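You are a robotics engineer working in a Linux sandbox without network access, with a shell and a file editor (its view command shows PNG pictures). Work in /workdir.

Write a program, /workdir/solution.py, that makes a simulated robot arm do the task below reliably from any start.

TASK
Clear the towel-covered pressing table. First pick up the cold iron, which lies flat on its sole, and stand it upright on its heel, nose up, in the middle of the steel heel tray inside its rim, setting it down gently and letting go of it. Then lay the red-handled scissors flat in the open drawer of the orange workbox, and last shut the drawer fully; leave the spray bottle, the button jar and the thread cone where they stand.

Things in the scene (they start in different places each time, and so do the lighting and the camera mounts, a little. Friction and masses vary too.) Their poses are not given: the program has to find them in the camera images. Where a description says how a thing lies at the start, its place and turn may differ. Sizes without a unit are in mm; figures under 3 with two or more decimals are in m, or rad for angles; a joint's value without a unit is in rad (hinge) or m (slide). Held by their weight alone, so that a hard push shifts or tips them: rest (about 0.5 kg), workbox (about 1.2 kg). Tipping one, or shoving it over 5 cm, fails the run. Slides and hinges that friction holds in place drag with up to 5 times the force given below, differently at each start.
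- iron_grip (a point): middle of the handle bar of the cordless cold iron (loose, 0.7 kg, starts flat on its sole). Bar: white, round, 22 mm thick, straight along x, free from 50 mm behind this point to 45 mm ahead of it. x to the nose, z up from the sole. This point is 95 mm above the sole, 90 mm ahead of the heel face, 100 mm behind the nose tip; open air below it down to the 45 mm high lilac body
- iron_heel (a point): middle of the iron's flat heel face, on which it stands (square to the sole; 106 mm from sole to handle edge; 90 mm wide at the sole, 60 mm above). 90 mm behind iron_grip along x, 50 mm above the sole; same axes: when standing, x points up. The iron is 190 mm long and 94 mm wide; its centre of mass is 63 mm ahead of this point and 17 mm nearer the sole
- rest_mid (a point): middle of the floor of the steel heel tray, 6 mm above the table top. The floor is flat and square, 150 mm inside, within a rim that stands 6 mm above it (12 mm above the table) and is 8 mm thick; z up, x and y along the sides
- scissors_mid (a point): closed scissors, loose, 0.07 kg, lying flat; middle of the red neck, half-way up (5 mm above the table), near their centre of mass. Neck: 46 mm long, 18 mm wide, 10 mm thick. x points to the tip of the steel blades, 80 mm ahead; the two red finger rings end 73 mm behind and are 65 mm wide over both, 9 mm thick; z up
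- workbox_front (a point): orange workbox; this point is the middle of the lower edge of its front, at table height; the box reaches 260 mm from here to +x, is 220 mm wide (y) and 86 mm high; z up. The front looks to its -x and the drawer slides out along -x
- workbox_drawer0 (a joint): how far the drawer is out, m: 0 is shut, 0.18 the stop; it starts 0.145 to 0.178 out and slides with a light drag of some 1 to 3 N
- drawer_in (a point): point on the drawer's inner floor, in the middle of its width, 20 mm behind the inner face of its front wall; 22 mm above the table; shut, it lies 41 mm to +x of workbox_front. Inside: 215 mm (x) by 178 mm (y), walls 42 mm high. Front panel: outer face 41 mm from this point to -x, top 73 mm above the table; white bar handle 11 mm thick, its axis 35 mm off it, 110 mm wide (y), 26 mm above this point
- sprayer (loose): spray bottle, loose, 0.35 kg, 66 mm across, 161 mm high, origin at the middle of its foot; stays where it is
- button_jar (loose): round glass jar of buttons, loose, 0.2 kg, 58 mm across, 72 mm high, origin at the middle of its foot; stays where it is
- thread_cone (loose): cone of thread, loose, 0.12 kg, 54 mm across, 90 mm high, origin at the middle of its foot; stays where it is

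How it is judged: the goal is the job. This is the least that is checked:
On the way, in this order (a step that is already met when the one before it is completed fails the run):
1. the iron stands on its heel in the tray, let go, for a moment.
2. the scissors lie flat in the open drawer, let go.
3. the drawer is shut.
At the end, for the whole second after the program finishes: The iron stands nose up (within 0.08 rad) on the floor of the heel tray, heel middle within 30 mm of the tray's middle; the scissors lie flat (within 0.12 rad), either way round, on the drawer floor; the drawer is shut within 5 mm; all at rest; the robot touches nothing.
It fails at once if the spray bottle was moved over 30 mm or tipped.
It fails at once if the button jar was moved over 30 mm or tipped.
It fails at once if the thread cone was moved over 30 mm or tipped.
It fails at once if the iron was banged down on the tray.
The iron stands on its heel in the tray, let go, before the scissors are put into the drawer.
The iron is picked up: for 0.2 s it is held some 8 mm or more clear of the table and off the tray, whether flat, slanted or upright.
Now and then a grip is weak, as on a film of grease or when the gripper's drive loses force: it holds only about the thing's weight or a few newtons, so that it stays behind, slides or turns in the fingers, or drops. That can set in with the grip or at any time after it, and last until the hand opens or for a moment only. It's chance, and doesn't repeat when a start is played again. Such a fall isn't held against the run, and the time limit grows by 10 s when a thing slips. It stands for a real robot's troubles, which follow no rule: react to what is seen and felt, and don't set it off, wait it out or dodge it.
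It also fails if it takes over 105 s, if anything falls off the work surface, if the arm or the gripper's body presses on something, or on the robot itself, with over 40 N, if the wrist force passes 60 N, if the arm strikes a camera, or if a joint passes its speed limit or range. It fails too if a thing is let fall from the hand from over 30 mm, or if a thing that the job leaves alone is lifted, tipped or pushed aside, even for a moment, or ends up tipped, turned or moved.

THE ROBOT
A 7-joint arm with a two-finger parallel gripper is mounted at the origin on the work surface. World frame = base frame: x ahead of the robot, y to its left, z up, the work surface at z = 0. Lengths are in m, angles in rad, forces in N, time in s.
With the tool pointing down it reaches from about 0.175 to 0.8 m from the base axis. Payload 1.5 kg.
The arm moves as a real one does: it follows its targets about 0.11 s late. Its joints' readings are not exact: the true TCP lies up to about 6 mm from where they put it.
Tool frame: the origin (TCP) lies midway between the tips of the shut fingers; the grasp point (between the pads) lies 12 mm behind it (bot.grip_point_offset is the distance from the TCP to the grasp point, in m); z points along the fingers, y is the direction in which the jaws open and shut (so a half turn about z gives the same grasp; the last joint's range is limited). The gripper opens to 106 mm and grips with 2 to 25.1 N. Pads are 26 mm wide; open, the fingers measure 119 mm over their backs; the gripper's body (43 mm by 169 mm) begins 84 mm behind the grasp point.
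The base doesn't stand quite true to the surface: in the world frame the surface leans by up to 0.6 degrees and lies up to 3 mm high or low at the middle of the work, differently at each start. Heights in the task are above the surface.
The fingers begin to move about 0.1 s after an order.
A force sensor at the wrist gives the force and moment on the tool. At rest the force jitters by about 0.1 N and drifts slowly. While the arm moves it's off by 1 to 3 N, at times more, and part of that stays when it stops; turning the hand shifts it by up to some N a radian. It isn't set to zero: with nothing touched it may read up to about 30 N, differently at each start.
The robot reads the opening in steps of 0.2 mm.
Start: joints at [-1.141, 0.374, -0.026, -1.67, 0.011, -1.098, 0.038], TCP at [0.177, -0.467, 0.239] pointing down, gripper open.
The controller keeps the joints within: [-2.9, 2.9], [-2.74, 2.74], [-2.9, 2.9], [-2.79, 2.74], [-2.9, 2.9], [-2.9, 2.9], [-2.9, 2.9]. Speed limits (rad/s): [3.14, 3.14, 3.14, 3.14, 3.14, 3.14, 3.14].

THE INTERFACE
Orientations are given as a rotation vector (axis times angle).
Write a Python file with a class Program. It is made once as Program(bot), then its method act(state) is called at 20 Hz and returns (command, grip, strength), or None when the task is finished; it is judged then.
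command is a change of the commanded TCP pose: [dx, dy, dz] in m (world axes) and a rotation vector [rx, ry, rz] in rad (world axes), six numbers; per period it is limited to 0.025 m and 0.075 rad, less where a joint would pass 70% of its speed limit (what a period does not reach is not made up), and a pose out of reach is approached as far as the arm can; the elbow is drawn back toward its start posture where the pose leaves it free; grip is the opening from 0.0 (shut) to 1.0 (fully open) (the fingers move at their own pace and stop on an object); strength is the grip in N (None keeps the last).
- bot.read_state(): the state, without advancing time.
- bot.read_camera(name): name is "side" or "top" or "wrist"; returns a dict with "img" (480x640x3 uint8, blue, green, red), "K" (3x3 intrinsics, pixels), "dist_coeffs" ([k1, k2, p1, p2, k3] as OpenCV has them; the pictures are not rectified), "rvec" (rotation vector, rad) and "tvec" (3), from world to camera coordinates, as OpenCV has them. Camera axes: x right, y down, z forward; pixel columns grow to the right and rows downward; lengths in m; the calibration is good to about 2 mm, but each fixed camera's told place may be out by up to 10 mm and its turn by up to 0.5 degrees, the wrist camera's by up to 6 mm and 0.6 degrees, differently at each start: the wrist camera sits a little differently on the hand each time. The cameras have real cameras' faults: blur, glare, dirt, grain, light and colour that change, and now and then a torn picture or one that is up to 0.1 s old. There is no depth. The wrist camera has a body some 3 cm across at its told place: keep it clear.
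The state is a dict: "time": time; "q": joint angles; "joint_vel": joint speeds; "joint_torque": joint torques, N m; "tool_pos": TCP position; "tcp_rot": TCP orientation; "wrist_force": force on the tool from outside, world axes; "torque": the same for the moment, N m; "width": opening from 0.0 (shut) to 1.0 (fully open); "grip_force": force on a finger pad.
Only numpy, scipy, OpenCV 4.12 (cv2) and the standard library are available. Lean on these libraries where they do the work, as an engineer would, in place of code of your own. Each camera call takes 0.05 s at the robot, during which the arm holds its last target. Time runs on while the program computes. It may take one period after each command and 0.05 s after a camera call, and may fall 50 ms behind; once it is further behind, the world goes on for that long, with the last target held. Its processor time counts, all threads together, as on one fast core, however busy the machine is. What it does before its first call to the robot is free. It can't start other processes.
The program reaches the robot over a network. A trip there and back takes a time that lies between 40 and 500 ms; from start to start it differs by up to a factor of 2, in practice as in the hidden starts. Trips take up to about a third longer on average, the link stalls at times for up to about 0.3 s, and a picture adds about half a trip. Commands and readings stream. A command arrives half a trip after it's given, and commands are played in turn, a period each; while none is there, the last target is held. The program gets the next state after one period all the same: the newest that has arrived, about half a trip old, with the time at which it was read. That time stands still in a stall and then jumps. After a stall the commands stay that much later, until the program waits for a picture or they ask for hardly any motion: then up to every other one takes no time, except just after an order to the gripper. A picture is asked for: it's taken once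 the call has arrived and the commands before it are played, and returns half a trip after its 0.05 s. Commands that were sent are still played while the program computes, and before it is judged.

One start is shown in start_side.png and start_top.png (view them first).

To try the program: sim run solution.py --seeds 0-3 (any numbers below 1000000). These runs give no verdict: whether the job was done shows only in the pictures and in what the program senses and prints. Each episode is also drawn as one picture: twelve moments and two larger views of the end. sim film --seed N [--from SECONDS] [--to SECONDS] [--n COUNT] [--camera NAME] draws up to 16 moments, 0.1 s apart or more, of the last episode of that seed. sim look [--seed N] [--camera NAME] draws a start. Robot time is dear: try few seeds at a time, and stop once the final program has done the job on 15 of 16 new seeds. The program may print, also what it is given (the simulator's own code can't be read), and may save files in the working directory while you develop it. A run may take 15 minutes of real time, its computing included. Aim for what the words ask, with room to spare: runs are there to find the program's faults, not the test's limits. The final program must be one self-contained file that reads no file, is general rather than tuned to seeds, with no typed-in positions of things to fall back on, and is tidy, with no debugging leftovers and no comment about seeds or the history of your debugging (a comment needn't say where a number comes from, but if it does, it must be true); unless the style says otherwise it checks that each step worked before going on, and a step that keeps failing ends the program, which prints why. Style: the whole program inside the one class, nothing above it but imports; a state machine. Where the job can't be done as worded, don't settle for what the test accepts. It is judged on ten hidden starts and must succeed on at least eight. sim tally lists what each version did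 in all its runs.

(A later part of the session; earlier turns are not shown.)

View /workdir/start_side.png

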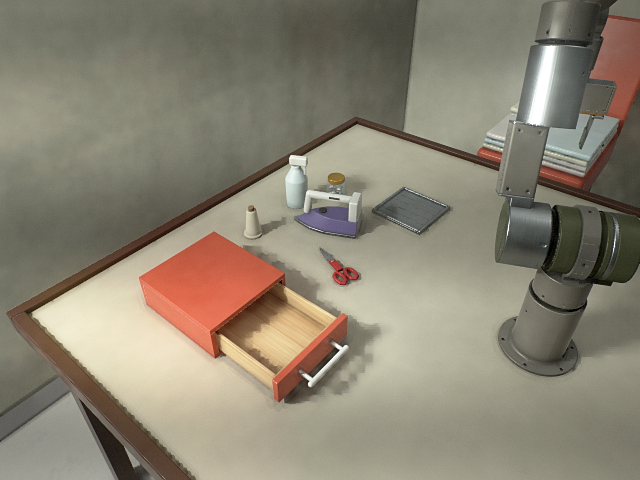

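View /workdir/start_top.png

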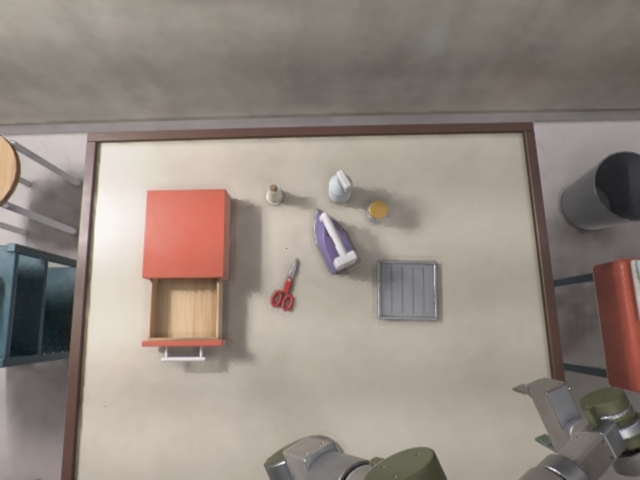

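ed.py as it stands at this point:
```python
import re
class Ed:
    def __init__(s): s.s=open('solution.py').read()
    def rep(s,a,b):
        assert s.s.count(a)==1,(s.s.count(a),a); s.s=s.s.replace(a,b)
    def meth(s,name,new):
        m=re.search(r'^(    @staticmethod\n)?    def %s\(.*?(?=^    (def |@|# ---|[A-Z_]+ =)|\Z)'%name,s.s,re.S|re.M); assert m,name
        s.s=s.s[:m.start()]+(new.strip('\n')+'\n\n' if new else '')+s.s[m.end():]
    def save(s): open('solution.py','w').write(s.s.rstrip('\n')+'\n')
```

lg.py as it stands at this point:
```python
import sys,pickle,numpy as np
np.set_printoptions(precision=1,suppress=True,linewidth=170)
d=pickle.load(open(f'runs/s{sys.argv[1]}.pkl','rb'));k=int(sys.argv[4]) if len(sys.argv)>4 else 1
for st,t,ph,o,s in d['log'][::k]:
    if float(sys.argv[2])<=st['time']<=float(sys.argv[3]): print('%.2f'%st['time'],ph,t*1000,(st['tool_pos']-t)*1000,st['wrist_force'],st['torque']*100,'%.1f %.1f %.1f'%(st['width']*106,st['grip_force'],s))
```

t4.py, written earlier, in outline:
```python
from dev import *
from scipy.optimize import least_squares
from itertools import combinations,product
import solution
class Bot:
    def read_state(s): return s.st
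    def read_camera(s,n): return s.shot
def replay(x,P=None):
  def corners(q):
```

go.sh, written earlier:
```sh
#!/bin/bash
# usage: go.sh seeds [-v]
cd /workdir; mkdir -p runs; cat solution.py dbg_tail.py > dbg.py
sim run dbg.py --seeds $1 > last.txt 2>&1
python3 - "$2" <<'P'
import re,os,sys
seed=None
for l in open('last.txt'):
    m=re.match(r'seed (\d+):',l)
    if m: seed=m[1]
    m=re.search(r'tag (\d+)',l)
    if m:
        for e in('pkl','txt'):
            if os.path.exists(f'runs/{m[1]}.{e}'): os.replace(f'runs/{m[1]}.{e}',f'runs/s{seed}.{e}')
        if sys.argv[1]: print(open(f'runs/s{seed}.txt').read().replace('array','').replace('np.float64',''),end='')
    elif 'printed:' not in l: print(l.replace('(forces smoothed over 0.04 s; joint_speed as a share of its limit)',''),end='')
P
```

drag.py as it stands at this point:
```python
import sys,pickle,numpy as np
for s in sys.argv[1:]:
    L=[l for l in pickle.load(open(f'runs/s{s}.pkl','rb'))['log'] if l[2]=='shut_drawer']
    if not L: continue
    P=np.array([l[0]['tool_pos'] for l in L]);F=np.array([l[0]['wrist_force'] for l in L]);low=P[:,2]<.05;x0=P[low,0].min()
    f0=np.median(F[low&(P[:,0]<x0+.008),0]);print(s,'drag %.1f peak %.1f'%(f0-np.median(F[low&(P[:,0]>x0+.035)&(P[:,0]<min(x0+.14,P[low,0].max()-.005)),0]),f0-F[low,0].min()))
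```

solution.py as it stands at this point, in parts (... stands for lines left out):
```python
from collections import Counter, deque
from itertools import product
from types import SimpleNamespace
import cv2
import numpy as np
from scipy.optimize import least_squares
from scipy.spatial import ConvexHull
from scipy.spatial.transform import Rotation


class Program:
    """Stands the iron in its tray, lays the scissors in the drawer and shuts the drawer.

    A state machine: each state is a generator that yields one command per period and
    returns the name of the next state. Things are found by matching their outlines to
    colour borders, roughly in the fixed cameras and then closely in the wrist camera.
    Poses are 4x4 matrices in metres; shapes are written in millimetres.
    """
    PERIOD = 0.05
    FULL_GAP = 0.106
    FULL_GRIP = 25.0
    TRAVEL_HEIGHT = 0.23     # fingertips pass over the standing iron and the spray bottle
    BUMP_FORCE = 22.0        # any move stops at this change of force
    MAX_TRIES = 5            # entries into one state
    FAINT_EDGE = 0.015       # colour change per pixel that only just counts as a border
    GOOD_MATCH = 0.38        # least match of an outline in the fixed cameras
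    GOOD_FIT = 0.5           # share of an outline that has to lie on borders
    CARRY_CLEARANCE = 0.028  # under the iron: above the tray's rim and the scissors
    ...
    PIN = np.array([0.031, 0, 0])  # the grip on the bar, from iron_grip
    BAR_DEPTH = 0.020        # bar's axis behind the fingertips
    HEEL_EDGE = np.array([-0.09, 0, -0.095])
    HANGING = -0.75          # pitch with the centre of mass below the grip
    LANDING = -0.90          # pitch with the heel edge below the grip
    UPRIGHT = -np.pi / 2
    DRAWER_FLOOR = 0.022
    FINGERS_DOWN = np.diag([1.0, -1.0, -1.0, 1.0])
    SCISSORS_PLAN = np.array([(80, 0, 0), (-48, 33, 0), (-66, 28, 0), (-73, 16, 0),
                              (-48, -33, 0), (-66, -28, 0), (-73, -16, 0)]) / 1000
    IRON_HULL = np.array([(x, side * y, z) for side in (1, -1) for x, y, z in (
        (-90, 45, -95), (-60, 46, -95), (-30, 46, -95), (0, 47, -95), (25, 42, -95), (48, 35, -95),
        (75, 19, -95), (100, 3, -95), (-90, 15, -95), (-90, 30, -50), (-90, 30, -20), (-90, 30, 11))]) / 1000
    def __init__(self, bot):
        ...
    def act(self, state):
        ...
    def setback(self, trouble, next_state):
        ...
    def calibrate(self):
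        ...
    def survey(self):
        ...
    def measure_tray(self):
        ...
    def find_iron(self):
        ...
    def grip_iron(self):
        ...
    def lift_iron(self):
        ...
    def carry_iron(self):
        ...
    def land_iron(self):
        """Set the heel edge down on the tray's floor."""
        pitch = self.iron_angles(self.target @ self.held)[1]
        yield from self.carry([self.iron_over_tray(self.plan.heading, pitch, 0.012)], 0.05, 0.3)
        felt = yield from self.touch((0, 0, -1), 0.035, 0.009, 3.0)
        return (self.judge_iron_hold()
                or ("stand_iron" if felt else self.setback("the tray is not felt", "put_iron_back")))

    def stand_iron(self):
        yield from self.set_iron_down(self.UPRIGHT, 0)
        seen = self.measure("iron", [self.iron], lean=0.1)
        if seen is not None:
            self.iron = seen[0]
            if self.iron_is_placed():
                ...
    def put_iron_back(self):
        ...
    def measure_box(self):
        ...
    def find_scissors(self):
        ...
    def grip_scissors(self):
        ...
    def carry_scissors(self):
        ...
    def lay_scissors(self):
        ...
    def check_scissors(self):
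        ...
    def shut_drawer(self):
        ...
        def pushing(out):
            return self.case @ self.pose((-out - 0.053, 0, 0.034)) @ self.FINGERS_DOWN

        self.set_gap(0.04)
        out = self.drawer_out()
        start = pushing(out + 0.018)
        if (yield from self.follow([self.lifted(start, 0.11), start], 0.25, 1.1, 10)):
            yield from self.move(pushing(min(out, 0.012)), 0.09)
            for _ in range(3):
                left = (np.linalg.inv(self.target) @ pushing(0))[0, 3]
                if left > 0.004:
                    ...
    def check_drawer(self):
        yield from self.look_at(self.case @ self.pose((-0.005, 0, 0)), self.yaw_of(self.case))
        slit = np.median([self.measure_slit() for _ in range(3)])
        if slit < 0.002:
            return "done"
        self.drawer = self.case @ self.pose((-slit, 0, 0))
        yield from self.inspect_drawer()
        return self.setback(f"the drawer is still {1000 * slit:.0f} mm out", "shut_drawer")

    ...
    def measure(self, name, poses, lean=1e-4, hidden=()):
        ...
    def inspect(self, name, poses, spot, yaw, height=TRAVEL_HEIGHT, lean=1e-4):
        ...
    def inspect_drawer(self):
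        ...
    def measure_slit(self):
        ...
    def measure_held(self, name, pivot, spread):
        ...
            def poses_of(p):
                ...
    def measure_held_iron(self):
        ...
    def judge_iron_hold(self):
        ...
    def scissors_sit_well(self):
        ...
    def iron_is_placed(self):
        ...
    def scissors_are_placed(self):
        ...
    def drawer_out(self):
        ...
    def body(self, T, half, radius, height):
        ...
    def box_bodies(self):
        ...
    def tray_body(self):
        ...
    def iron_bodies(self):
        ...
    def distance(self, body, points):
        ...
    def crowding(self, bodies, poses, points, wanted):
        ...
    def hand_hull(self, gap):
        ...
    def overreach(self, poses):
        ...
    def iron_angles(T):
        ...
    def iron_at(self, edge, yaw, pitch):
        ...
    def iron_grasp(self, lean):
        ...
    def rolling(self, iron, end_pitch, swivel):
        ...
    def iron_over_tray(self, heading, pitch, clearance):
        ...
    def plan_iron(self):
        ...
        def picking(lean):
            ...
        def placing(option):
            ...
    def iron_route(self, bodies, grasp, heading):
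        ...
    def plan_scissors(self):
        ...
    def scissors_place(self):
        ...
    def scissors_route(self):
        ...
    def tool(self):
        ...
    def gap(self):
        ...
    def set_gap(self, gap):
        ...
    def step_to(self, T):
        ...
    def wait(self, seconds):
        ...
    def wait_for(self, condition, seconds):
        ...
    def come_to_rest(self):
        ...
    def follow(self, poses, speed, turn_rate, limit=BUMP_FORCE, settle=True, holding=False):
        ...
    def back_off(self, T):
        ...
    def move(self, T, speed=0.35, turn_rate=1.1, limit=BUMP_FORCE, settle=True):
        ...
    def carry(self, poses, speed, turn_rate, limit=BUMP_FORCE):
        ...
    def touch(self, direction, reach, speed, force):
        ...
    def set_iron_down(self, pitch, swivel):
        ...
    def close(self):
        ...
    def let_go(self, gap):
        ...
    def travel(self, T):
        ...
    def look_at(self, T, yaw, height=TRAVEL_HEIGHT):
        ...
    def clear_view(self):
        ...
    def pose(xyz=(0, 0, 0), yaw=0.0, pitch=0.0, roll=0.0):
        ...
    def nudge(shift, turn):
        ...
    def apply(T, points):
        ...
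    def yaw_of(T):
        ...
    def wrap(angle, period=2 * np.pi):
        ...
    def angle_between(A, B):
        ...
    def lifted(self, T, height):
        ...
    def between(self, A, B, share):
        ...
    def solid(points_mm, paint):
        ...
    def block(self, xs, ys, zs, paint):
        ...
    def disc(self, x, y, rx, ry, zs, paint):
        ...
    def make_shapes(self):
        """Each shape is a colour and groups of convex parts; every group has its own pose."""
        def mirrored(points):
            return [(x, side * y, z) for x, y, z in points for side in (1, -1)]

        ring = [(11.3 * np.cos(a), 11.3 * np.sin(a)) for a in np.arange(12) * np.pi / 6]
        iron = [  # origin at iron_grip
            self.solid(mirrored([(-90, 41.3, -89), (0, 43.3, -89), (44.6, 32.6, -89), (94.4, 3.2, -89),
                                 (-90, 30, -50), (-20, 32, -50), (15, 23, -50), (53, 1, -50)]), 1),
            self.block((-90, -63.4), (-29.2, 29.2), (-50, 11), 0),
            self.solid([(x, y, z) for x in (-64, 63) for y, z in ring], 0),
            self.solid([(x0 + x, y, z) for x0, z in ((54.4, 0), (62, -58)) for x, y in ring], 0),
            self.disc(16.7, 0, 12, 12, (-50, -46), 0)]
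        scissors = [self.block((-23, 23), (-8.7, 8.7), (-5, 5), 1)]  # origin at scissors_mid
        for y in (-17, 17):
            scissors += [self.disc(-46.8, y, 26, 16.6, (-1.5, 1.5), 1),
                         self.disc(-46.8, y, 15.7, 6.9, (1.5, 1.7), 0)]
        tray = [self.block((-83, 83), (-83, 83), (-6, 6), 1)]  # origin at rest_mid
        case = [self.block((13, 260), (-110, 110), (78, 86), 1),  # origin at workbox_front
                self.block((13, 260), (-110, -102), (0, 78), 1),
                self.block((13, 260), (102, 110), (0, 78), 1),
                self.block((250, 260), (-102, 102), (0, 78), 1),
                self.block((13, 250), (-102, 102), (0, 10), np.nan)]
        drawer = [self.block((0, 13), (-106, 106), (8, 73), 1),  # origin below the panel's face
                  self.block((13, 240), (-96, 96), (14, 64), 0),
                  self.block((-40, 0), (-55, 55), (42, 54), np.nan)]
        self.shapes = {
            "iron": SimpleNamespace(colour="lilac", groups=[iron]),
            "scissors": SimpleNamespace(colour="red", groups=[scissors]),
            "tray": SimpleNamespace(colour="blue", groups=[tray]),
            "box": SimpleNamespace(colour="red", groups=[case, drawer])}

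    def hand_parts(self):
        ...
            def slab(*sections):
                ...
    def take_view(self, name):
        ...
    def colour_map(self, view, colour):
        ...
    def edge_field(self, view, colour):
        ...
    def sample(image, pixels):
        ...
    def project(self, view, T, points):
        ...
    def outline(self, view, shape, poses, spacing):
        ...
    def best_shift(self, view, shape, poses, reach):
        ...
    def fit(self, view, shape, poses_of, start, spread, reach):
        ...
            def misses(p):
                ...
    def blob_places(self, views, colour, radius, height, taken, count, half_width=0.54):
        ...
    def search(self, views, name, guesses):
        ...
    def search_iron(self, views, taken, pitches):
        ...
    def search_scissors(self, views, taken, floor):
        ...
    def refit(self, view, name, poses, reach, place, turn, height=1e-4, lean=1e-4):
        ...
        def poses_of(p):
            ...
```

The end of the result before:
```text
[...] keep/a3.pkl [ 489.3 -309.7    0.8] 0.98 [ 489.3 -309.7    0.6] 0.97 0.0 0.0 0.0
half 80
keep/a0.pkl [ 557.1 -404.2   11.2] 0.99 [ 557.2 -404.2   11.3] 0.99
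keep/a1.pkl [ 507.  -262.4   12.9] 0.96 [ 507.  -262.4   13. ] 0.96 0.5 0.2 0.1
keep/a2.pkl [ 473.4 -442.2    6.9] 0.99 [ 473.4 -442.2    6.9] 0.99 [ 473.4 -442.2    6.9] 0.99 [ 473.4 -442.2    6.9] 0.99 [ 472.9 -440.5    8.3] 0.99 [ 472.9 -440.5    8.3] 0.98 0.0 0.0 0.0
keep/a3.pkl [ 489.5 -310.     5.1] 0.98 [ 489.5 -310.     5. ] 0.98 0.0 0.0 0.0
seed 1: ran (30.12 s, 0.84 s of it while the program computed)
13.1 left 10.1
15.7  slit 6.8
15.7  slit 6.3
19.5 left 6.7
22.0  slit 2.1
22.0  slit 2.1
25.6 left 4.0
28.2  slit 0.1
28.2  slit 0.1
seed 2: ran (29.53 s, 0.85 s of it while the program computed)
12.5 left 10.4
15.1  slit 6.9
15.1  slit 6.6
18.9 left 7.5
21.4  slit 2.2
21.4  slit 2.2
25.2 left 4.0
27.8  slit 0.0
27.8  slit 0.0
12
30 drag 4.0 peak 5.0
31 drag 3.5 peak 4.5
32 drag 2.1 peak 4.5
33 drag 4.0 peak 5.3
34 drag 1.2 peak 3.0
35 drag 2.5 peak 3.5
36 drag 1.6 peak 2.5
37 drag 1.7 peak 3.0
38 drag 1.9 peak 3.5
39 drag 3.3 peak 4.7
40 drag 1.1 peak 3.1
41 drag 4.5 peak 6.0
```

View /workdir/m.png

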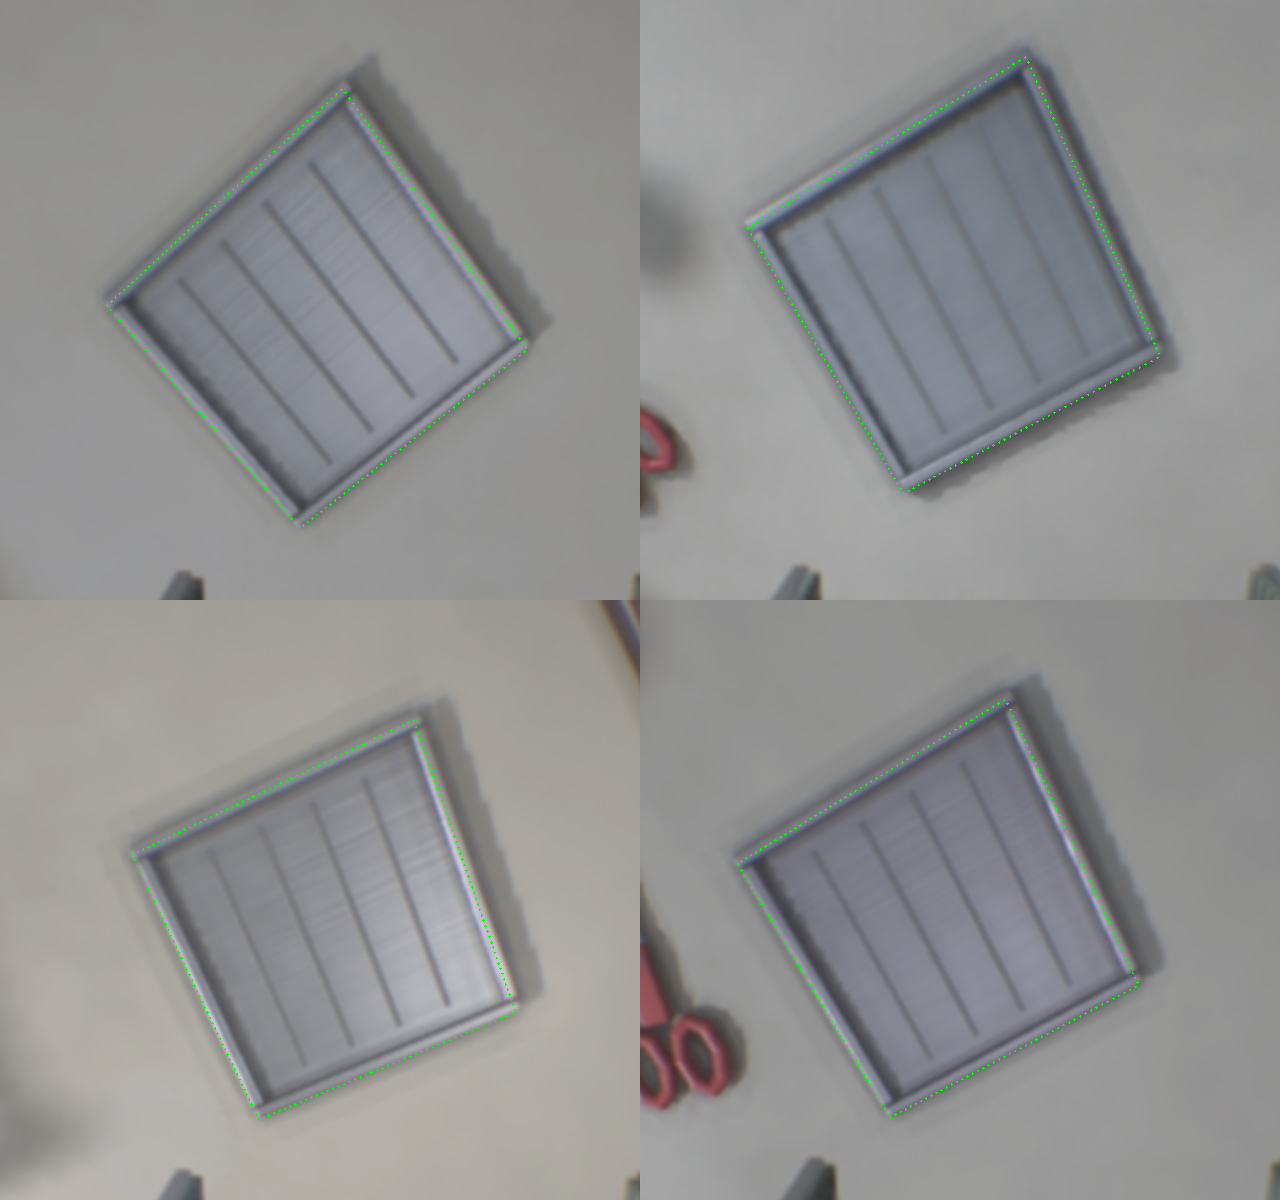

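```bash
cd /workdir; python3 - <<'E'
from ed import Ed
e=Ed()
e.rep("self.block((-83, 83), (-83, 83), (-6, 6), 1)","self.block((-82, 82), (-82, 82), (-6, 6), 1)")
e.rep("-out - 0.053","-out - 0.055")
e.rep("left > 0.004","left > 0.003")
e.rep("slit < 0.002","slit < 0.0012")
e.save()
E
cat > brief.sh <<'E'
grep -E -e "^seed.*(ran|stop)" -e peaks -e SETBACK -e plan -e "heel in" -e "scissors in" -e moved -e Done -e Giving -e Error -e Traceback -e None -e "File" -e "held iron" | grep -v "sciplan \[ *-\?0\. *-\?0\. *-\?0\. *\]"
E
./go.sh 5,7,8,10,11,14,18,20 -v > out.txt; bash brief.sh < out.txt; head -3 last.txt
```

```text
seed 5: ran (76.88 s, 1.48 s of it while the program computed)
  peaks : {'wrist_N': 9.86, 'joint_speed': 0.44}
7.5  plan heading -1.60 trayyaw -0.04 leans 0.45 0.65 z 0.027 clear [135, 110, 130, 194, 168, 226] [([ 0.75, -0.18]), ([ 0.74, -0.09]), ([0.72, 0.12])]
13.7  held iron [0.85] (([-23.5,  -0.5,  -3.7]), ([-0.025,  0.552,  0.02 ])) gap 21.5
18.0  held iron [0.9] (([-24. ,  -0.4,  -4.3]), ([-0.027,  0.543,  0.017])) gap 21.5
22.4  held iron [0.91] (([-24. ,  -0.4,  -4.3]), ([-0.028,  0.542,  0.017])) gap 21.5
29.7  heel in tray [ 0.6  4.4 -0.5] tilt 0.010
37.5  sciplan [ 0.  -0.3  0. ]
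62.5  scissors in drawer [ 46. -69.  22.] [154.  66.  27.] tilt 0.036
74.3  box moved [-0.4 -0.6 -0.2]
    Done after 74.3 s.
seed 7: ran (68.48 s, 1.48 s of it while the program computed)
  peaks : {'wrist_N': 12.82, 'joint_speed': 0.5}
8.6  plan heading -1.90 trayyaw 1.25 leans 0.45 0.65 z 0.031 clear [157, 77, 112, 46, 41, 126] [([ 0.75, -0.16]), ([ 0.73, -0.01]), ([0.75, 0.13])]
14.9  held iron [0.91] (([-24.4,  -0.5,  -4.9]), ([0.009, 0.599, 0.001])) gap 21.3
20.0  held iron [0.88] (([-25.6,  -0.5,  -6.2]), ([ 0.004,  0.536, -0.   ])) gap 21.3
22.8  held iron [0.91] (([-25.7,  -0.4,  -6.3]), ([ 0.001,  0.53 , -0.003])) gap 21.3
29.2  heel in tray [2.9 0.2 1.2] tilt 0.022
54.3  scissors in drawer [ 47. -60.  20.] [164.  68.  27.] tilt 0.042
65.5  box moved [5.7 1.7 0.8]
    Done after 65.5 s.
seed 8: ran (61.88 s, 1.51 s of it while the program computed)
  peaks : {'wrist_N': 10.96, 'joint_speed': 0.42}
7.3  plan heading -1.80 trayyaw 1.33 leans 0.45 0.65 z 0.031 clear [129, 94, 212, 164, 166, 271] [([ 0.74, -0.21]), ([ 0.74, -0.  ]), ([0.81, 0.13])]
12.6  held iron [0.95] (([-23.2,  -0.4,  -3.8]), ([-0.002,  0.552,  0.008])) gap 21.5
17.8  held iron [0.81] (([-23.5,   0.1,  -3.4]), ([-0.009,  0.549,  0.001])) gap 21.5
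20.5  held iron [0.79] (([-23.7,   0.2,  -3.5]), ([-0.013,  0.548, -0.001])) gap 21.5
26.8  heel in tray [ 1.9  2.1 -0.9] tilt 0.018
32.9  sciplan [-0.08  0.   -0.  ]
49.4  scissors in drawer [ 43. -63.  21.] [162.  64.  27.] tilt 0.041
59.3  box moved [-0.3 -0.6  0.1]
    Done after 59.3 s.
seed 10: ran (80.53 s, 1.77 s of it while the program computed)
  peaks : {'wrist_N': 16.17, 'joint_speed': 0.42}
7.3  plan heading -1.20 trayyaw 0.35 leans 0.15 0.65 z 0.034 clear [93, 89, 91, 125, 123, 202] [([ 0.86, -0.2 ]), ([0.78, 0.  ]), ([0.72, 0.08])]
12.8  held iron [0.91] (([-25.4,  -0.3,  -5.6]), ([0.006, 0.383, 0.001])) gap 21.5
12.8 SETBACK the iron turned 0.27 rad and slid 4 mm in the fingers -> put_iron_back
13.8  held iron [0.92] (([-25.3,  -0.3,  -5.6]), ([0.006, 0.381, 0.002])) gap 21.5
25.6  plan heading -1.20 trayyaw 0.35 leans 0.30 0.65 z 0.032 clear [93, 117, 117, 124, 119, 190] [([ 0.86, -0.2 ]), ([0.78, 0.  ]), ([0.72, 0.08])]
31.3  held iron [0.91] (([-24.7,  -0.4,  -5. ]), ([-0.005,  0.464,  0.006])) gap 21.5
35.2  held iron [0.91] (([-25. ,  -0.2,  -6. ]), ([-0.002,  0.454,  0.005])) gap 21.5
38.3  held iron [0.92] (([-25.2,  -0.2,  -6.3]), ([-0.004,  0.446,  0.005])) gap 21.5
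44.5  heel in tray [-1.   6.4 -1.3] tilt 0.012
67.3  scissors in drawer [ 47. -57.  21.] [166.  70.  27.] tilt 0.037
77.6  box moved [-0.5 -1.   0. ]
    Done after 77.6 s.
seed 11: ran (66.16 s, 2.33 s of it while the program computed)
  peaks : {'wrist_N': 9.52, 'joint_speed': 0.39}
2.5 SETBACK not everything is found in the fixed cameras -> survey
8.7  plan heading -1.40 trayyaw 0.15 leans 0.45 0.65 z 0.029 clear [176, 245, 342, 268, 233, 292] [([ 0.69, -0.16]), ([ 0.73, -0.04]), ([0.75, 0.08])]
14.4  held iron [0.96] (([-23.8,  -0.3,  -1.8]), ([0.   , 0.574, 0.004])) gap 21.5
17.6  held iron [0.93] (([-24. ,  -0.1,  -2.1]), ([0.001, 0.567, 0.002])) gap 21.5
21.0  held iron [0.93] (([-24. ,  -0.1,  -2.4]), ([-0.001,  0.558,  0.002])) gap 21.5
27.5  heel in tray [ 0.5  6.2 -1.8] tilt 0.006
34.7  sciplan [-0.    0.15  0.  ]
53.1  scissors in drawer [ 42. -65.  21.] [162.  60.  27.] tilt 0.053
63.1  box moved [-1.  -0.4  0.1]
    Done after 63.1 s.
seed 14: ran (66.9 s, 1.38 s of it while the program computed)
  peaks : {'wrist_N': 11.4, 'joint_speed': 0.38}
8.6  plan heading -1.35 trayyaw 0.25 leans 0.30 0.65 z 0.026 clear [62, 67, 134, 168, 171, 295] [([ 0.76, -0.14]), ([ 0.79, -0.04]), ([0.83, 0.06])]
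14.0  held iron [0.93] (([-26.6,  -0.4,  -5.8]), ([-0.021,  0.581,  0.016])) gap 21.2
18.7  held iron [0.95] (([-28.4,  -0.4,  -8. ]), ([-0.006,  0.486,  0.011])) gap 21.2
22.6  held iron [0.95] (([-28.5,  -0.3,  -8.4]), ([-0.003,  0.486,  0.01 ])) gap 21.2
29.2  heel in tray [ 2.2  5.8 -1.4] tilt 0.007
54.2  scissors in drawer [ 48. -59.  20.] [161.  72.  26.] tilt 0.041
64.1  box moved [-0.3 -0.3  0.3]
    Done after 64.1 s.
seed 18: ran (59.98 s, 1.32 s of it while the program computed)
  peaks : {'wrist_N': 9.22, 'joint_speed': 0.37}
6.6  plan heading -1.45 trayyaw 0.13 leans -0.30 0.65 z 0.028 clear [60, 52, 33, 95, 97, 217] [([ 0.75, -0.16]), ([0.77, 0.03]), ([0.7, 0.1])]
12.0  held iron [0.89] (([-25.9,  -0.5,  -8.1]), ([0.016, 0.509, 0.008])) gap 21.3
15.8  held iron [0.96] (([-26.7,  -0.4,  -8.9]), ([0.025, 0.467, 0.007])) gap 21.3
18.8  held iron [0.97] (([-26.9,  -0.3,  -9.4]), ([0.027, 0.457, 0.007])) gap 21.3
24.8  heel in tray [ 0.7  7.5 -1.6] tilt 0.010
48.2  scissors in drawer [ 46. -66.  21.] [163.  61.  27.] tilt 0.041
57.5  box moved [-0.9 -0.4  0.1]
    Done after 57.5 s.
seed 20: ran (65.18 s, 1.3 s of it while the program computed)
  peaks : {'wrist_N': 15.5, 'joint_speed': 0.4}
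8.1  plan heading -1.70 trayyaw 1.43 leans 0.15 0.65 z 0.032 clear [75, 50, 138, 169, 164, 232] [([ 0.72, -0.16]), ([ 0.72, -0.06]), ([0.72, 0.13])]
13.4  held iron [0.94] (([-25.5,  -0.5,  -6.4]), ([-0.002,  0.463,  0.01 ])) gap 21.5
17.9  held iron [0.91] (([-25.8,  -0.4,  -7.2]), ([-0.007,  0.453,  0.007])) gap 21.5
20.5  held iron [0.89] (([-25.8,  -0.4,  -7.3]), ([-0.008,  0.443,  0.005])) gap 21.5
27.0  heel in tray [ 4.8 -1.   0.6] tilt 0.004
52.8  scissors in drawer [ 44. -64.  20.] [141.  76.  27.] tilt 0.046
62.4  box moved [6.3 0.4 0.7]
    Done after 62.4 s.
seed 5: ran (76.88 s, 1.48 s of it while the program computed)
  peaks (forces smoothed over 0.04 s; joint_speed as a share of its limit): {'wrist_N': 9.86, 'joint_speed': 0.44}
  printed:
```

```bash
cd /workdir; python3 drag.py 5 7 8 10 11 14 18 20; sed -n '/grip_scissors/,$p' runs/s5.txt | sed 's/array//g;s/np.float64//g'; for s in 7 20; do sed -n '/shut_drawer/,$p' runs/s$s.txt| head -5; done; python3 lg.py 7 60.5 63.5 3 | cut -c1-90
cat > t7.py <<'E'
from t4 import *
import sys
ims=[]
for s in sys.argv[1:]:
    d=pickle.load(open(f'runs/s{s}.pkl','rb'));P,_=replay(d['shots'][0])
    tray=[x for x in d['shots'] if x['fits'] and x['fits'][0]['colour']=='blue'][-1]['fits'][0]['poses']
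    x=[x for x in d['shots'] if x['phase']=='stand_iron'][-1];v=replay(x,P)[1];I=x['fits'][0]['poses'][0]
    v.hidden+=[(p,I) for p in P.shapes['iron'].groups[0]];t0=tray[0].copy();t0[2,3]=I[2,3]-.09
    T,sh=P.refit(v,'tray',[t0],20,.02,.1,.001);print(s,round(sh,2),((T[0]-tray[0])[:3,3]*1000).round(1),(P.apply(np.linalg.inv(T[0])@I,np.array([-.09,0,-.045]))*1000).round(1),round(P.yaw_of(T[0]),1))
    im=canvas(v,1);draw(P,im,v,P.shapes['tray'],T,1);ims.append(im[:,120:560])
mont(ims,cols=4)
E
python3 t7.py 5 7 8 10 11 14 18 20
```

View /workdir/m.png

```text
5 drag 3.6 peak 9.3
7 drag 4.4 peak 6.9
8 drag 2.5 peak 9.6
10 drag 3.8 peak 9.7
11 drag 1.6 peak 8.0
14 drag 4.5 peak 10.3
18 drag 1.6 peak 8.3
20 drag 4.5 peak 8.4
34.2 grip_scissors
37.5  measure scissors [1.0, 1.0] (([ 6.260e+02, -1.193e+02,  3.000e-01]), ([-0.201, -0.   ]), (0.0))
37.5  sciplan [ 0.  -0.3  0. ]
40.4  measure scissors [0.98, 0.98] (([ 625. , -120.7,   -1.7]), ([-0.204,  0.   ]), (0.0))
44.3  touch True [ 624.4 -121.5    2.7] dF [-1.   0.5  3.6]
46.1 carry_scissors
47.5  held scissors [0.69] (([0.4, 0.2, 2.2]), ([-0.005, -0.284, -0.019])) gap 17.5
52.3  held scissors [0.67] (([-0. , -0.1,  1.2]), ([-0.002, -0.243, -0.007])) gap 17.5
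52.3 lay_scissors
57.2  touch True [496.5 401.7  27.2] dF [-2.8 -0.2  4.9]
59.5 check_scissors
62.5  measure box [0.94, 0.94] (([555.3, 404.9,   5.3]), ([-0.005,  0.   ]), (163.3))
62.5  measure scissors [0.99, 0.99] (([498.8, 401.2,  29.5]), ([-0.952, -0.036]), (0.0))
62.5  scissors in drawer [ 46. -69.  22.] [154.  66.  27.] tilt 0.036
62.5 shut_drawer
71.3  touch True [500.1 404.6  42.6] dF [-2.   0.7  2.1]
72.0 check_drawer
74.3  slit 0.0
74.3  slit 0.0
74.3  slit 0.0
74.3  measure box [0.99, 0.99] (([555. , 404.3,   5.1]), ([-0.005, -0.   ]), (2.1))
74.3  box moved [-0.4 -0.6 -0.2]
74.3 done
54.3 shut_drawer
63.0  touch True [455.3 331.4  39.3] dF [ 2.8  2.4 -1.7]
63.7 check_drawer
65.5  slit 0.0
65.5  slit 0.0
52.8 shut_drawer
59.8  touch True [480.9 323.5  34. ] dF [-3.5  1.8 -0.4]
60.5 check_drawer
62.4  slit 0.0
62.4  slit 0.0
60.52 shut_drawer [441.6 328.7  38.8] [-3.  -0.2 -0.2] [-2.3 -9.7  1.6] [-65.3  69.5 -17.2
60.71 shut_drawer [443.4 328.9  38.8] [-4.3 -0.2 -0.1] [-2.5 -9.6  0.5] [-63.8  71.5 -17.6
60.85 shut_drawer [445.2 329.1  38.8] [-5.3 -0.3 -0. ] [-2.2 -9.5  0.1] [-61.6  68.  -16.9
61.01 shut_drawer [447.  329.3  38.8] [-5.7 -0.4 -0. ] [-2.6 -9.6  0.2] [-62.2  70.9 -17.3
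61.16 shut_drawer [448.8 329.4  38.8] [-5.6 -0.4 -0. ] [-2.5 -9.5  0.4] [-63.   72.2 -17.2
61.31 shut_drawer [450.6 329.6  38.8] [-5.5 -0.4  0. ] [-2.1 -9.4 -0.1] [-61.5  70.8 -16. 
61.45 shut_drawer [452.4 329.8  38.8] [-5.6 -0.5  0. ] [-2.3 -9.6  0.5] [-61.5  71.5 -16.5
61.61 shut_drawer [454.2 330.   38.8] [-5.5 -0.5  0. ] [-2.2 -9.2 -0.1] [-62.1  70.4 -17.3
61.75 shut_drawer [456.  330.1  38.8] [-5.6 -0.5  0. ] [-2.4 -9.9  0.2] [-64.7  70.3 -17.6
61.88 shut_drawer [457.7 330.3  38.8] [-6.2 -0.5 -0. ] [-2.9 -9.3  1.1] [-60.5  83.6 -17. 
62.05 shut_drawer [457.7 330.3  38.8] [-5.5  0.2 -0.1] [-4.5 -9.   2.3] [-56.7 112.1 -20.7
62.20 shut_drawer [453.2 329.9  38.8] [ 0.3  1.5 -0.1] [-4.9 -8.7  3. ] [-47.8 118.6 -22. 
62.35 shut_drawer [453.2 329.9  38.8] [ 2.   2.  -0.1] [-5.4 -8.4  2.8] [-45.2 118.5 -21.9
62.51 shut_drawer [453.2 329.9  38.8] [ 2.6  2.2 -0.1] [-2.5 -8.9  1.4] [-47.2  72.1 -20.6
62.62 shut_drawer [453.2 329.9  38.8] [2.4 2.2 0.1] [-0.8 -7.9  0.7] [-32.9  42.7 -14.5] 4
62.79 shut_drawer [453.2 329.9  38.8] [2.2 2.  0.3] [ 0.2 -7.  -0.4] [-13.2  21.6 -10.9] 4
62.96 shut_drawer [453.2 329.9  38.8] [2.1 1.5 0.5] [ 0.9 -7.1  0.6] [-11.    6.3  -9.7] 3
63.11 shut_drawer [450.9 329.6  38.8] [4.  0.8 0.5] [ 1.8 -6.7  0.7] [-15.4  -4.1  -7.6] 4
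63.26 shut_drawer [443.3 328.9  38.8] [11.   1.   0.3] [ 1.6 -7.1  0.5] [-14.4  -4.   -7.7
63.41 shut_drawer [435.6 328.1  38.8] [16.8  1.1  0.1] [ 1.8 -7.3  1.1] [-15.8  -5.8  -8.7
5 0.84 [ 1.3 -0.  -0.9] [-0.7  4.4  0.4] -0.1
7 0.71 [1.8 0.9 2.4] [ 1.5  1.6 -1.2] 1.2
8 0.86 [-0.4 -5.7 -1.5] [7.5 3.1 0.6] 1.3
10 0.96 [-0.7 -1.1  0.1] [-0.   7.2 -1.4] 0.3
11 0.82 [ 0.2  2.6 -1.9] [-0.1  3.6  0.1] 0.1
14 0.88 [-1.2 -0.4  0.2] [ 3.4  5.9 -1.6] 0.2
18 0.82 [ 0.2  1.9 -1. ] [ 0.2  5.7 -0.6] 0.1
20 0.92 [ 1.9 -2.5  0.3] [6.9 1.3 0.3] 1.4
```

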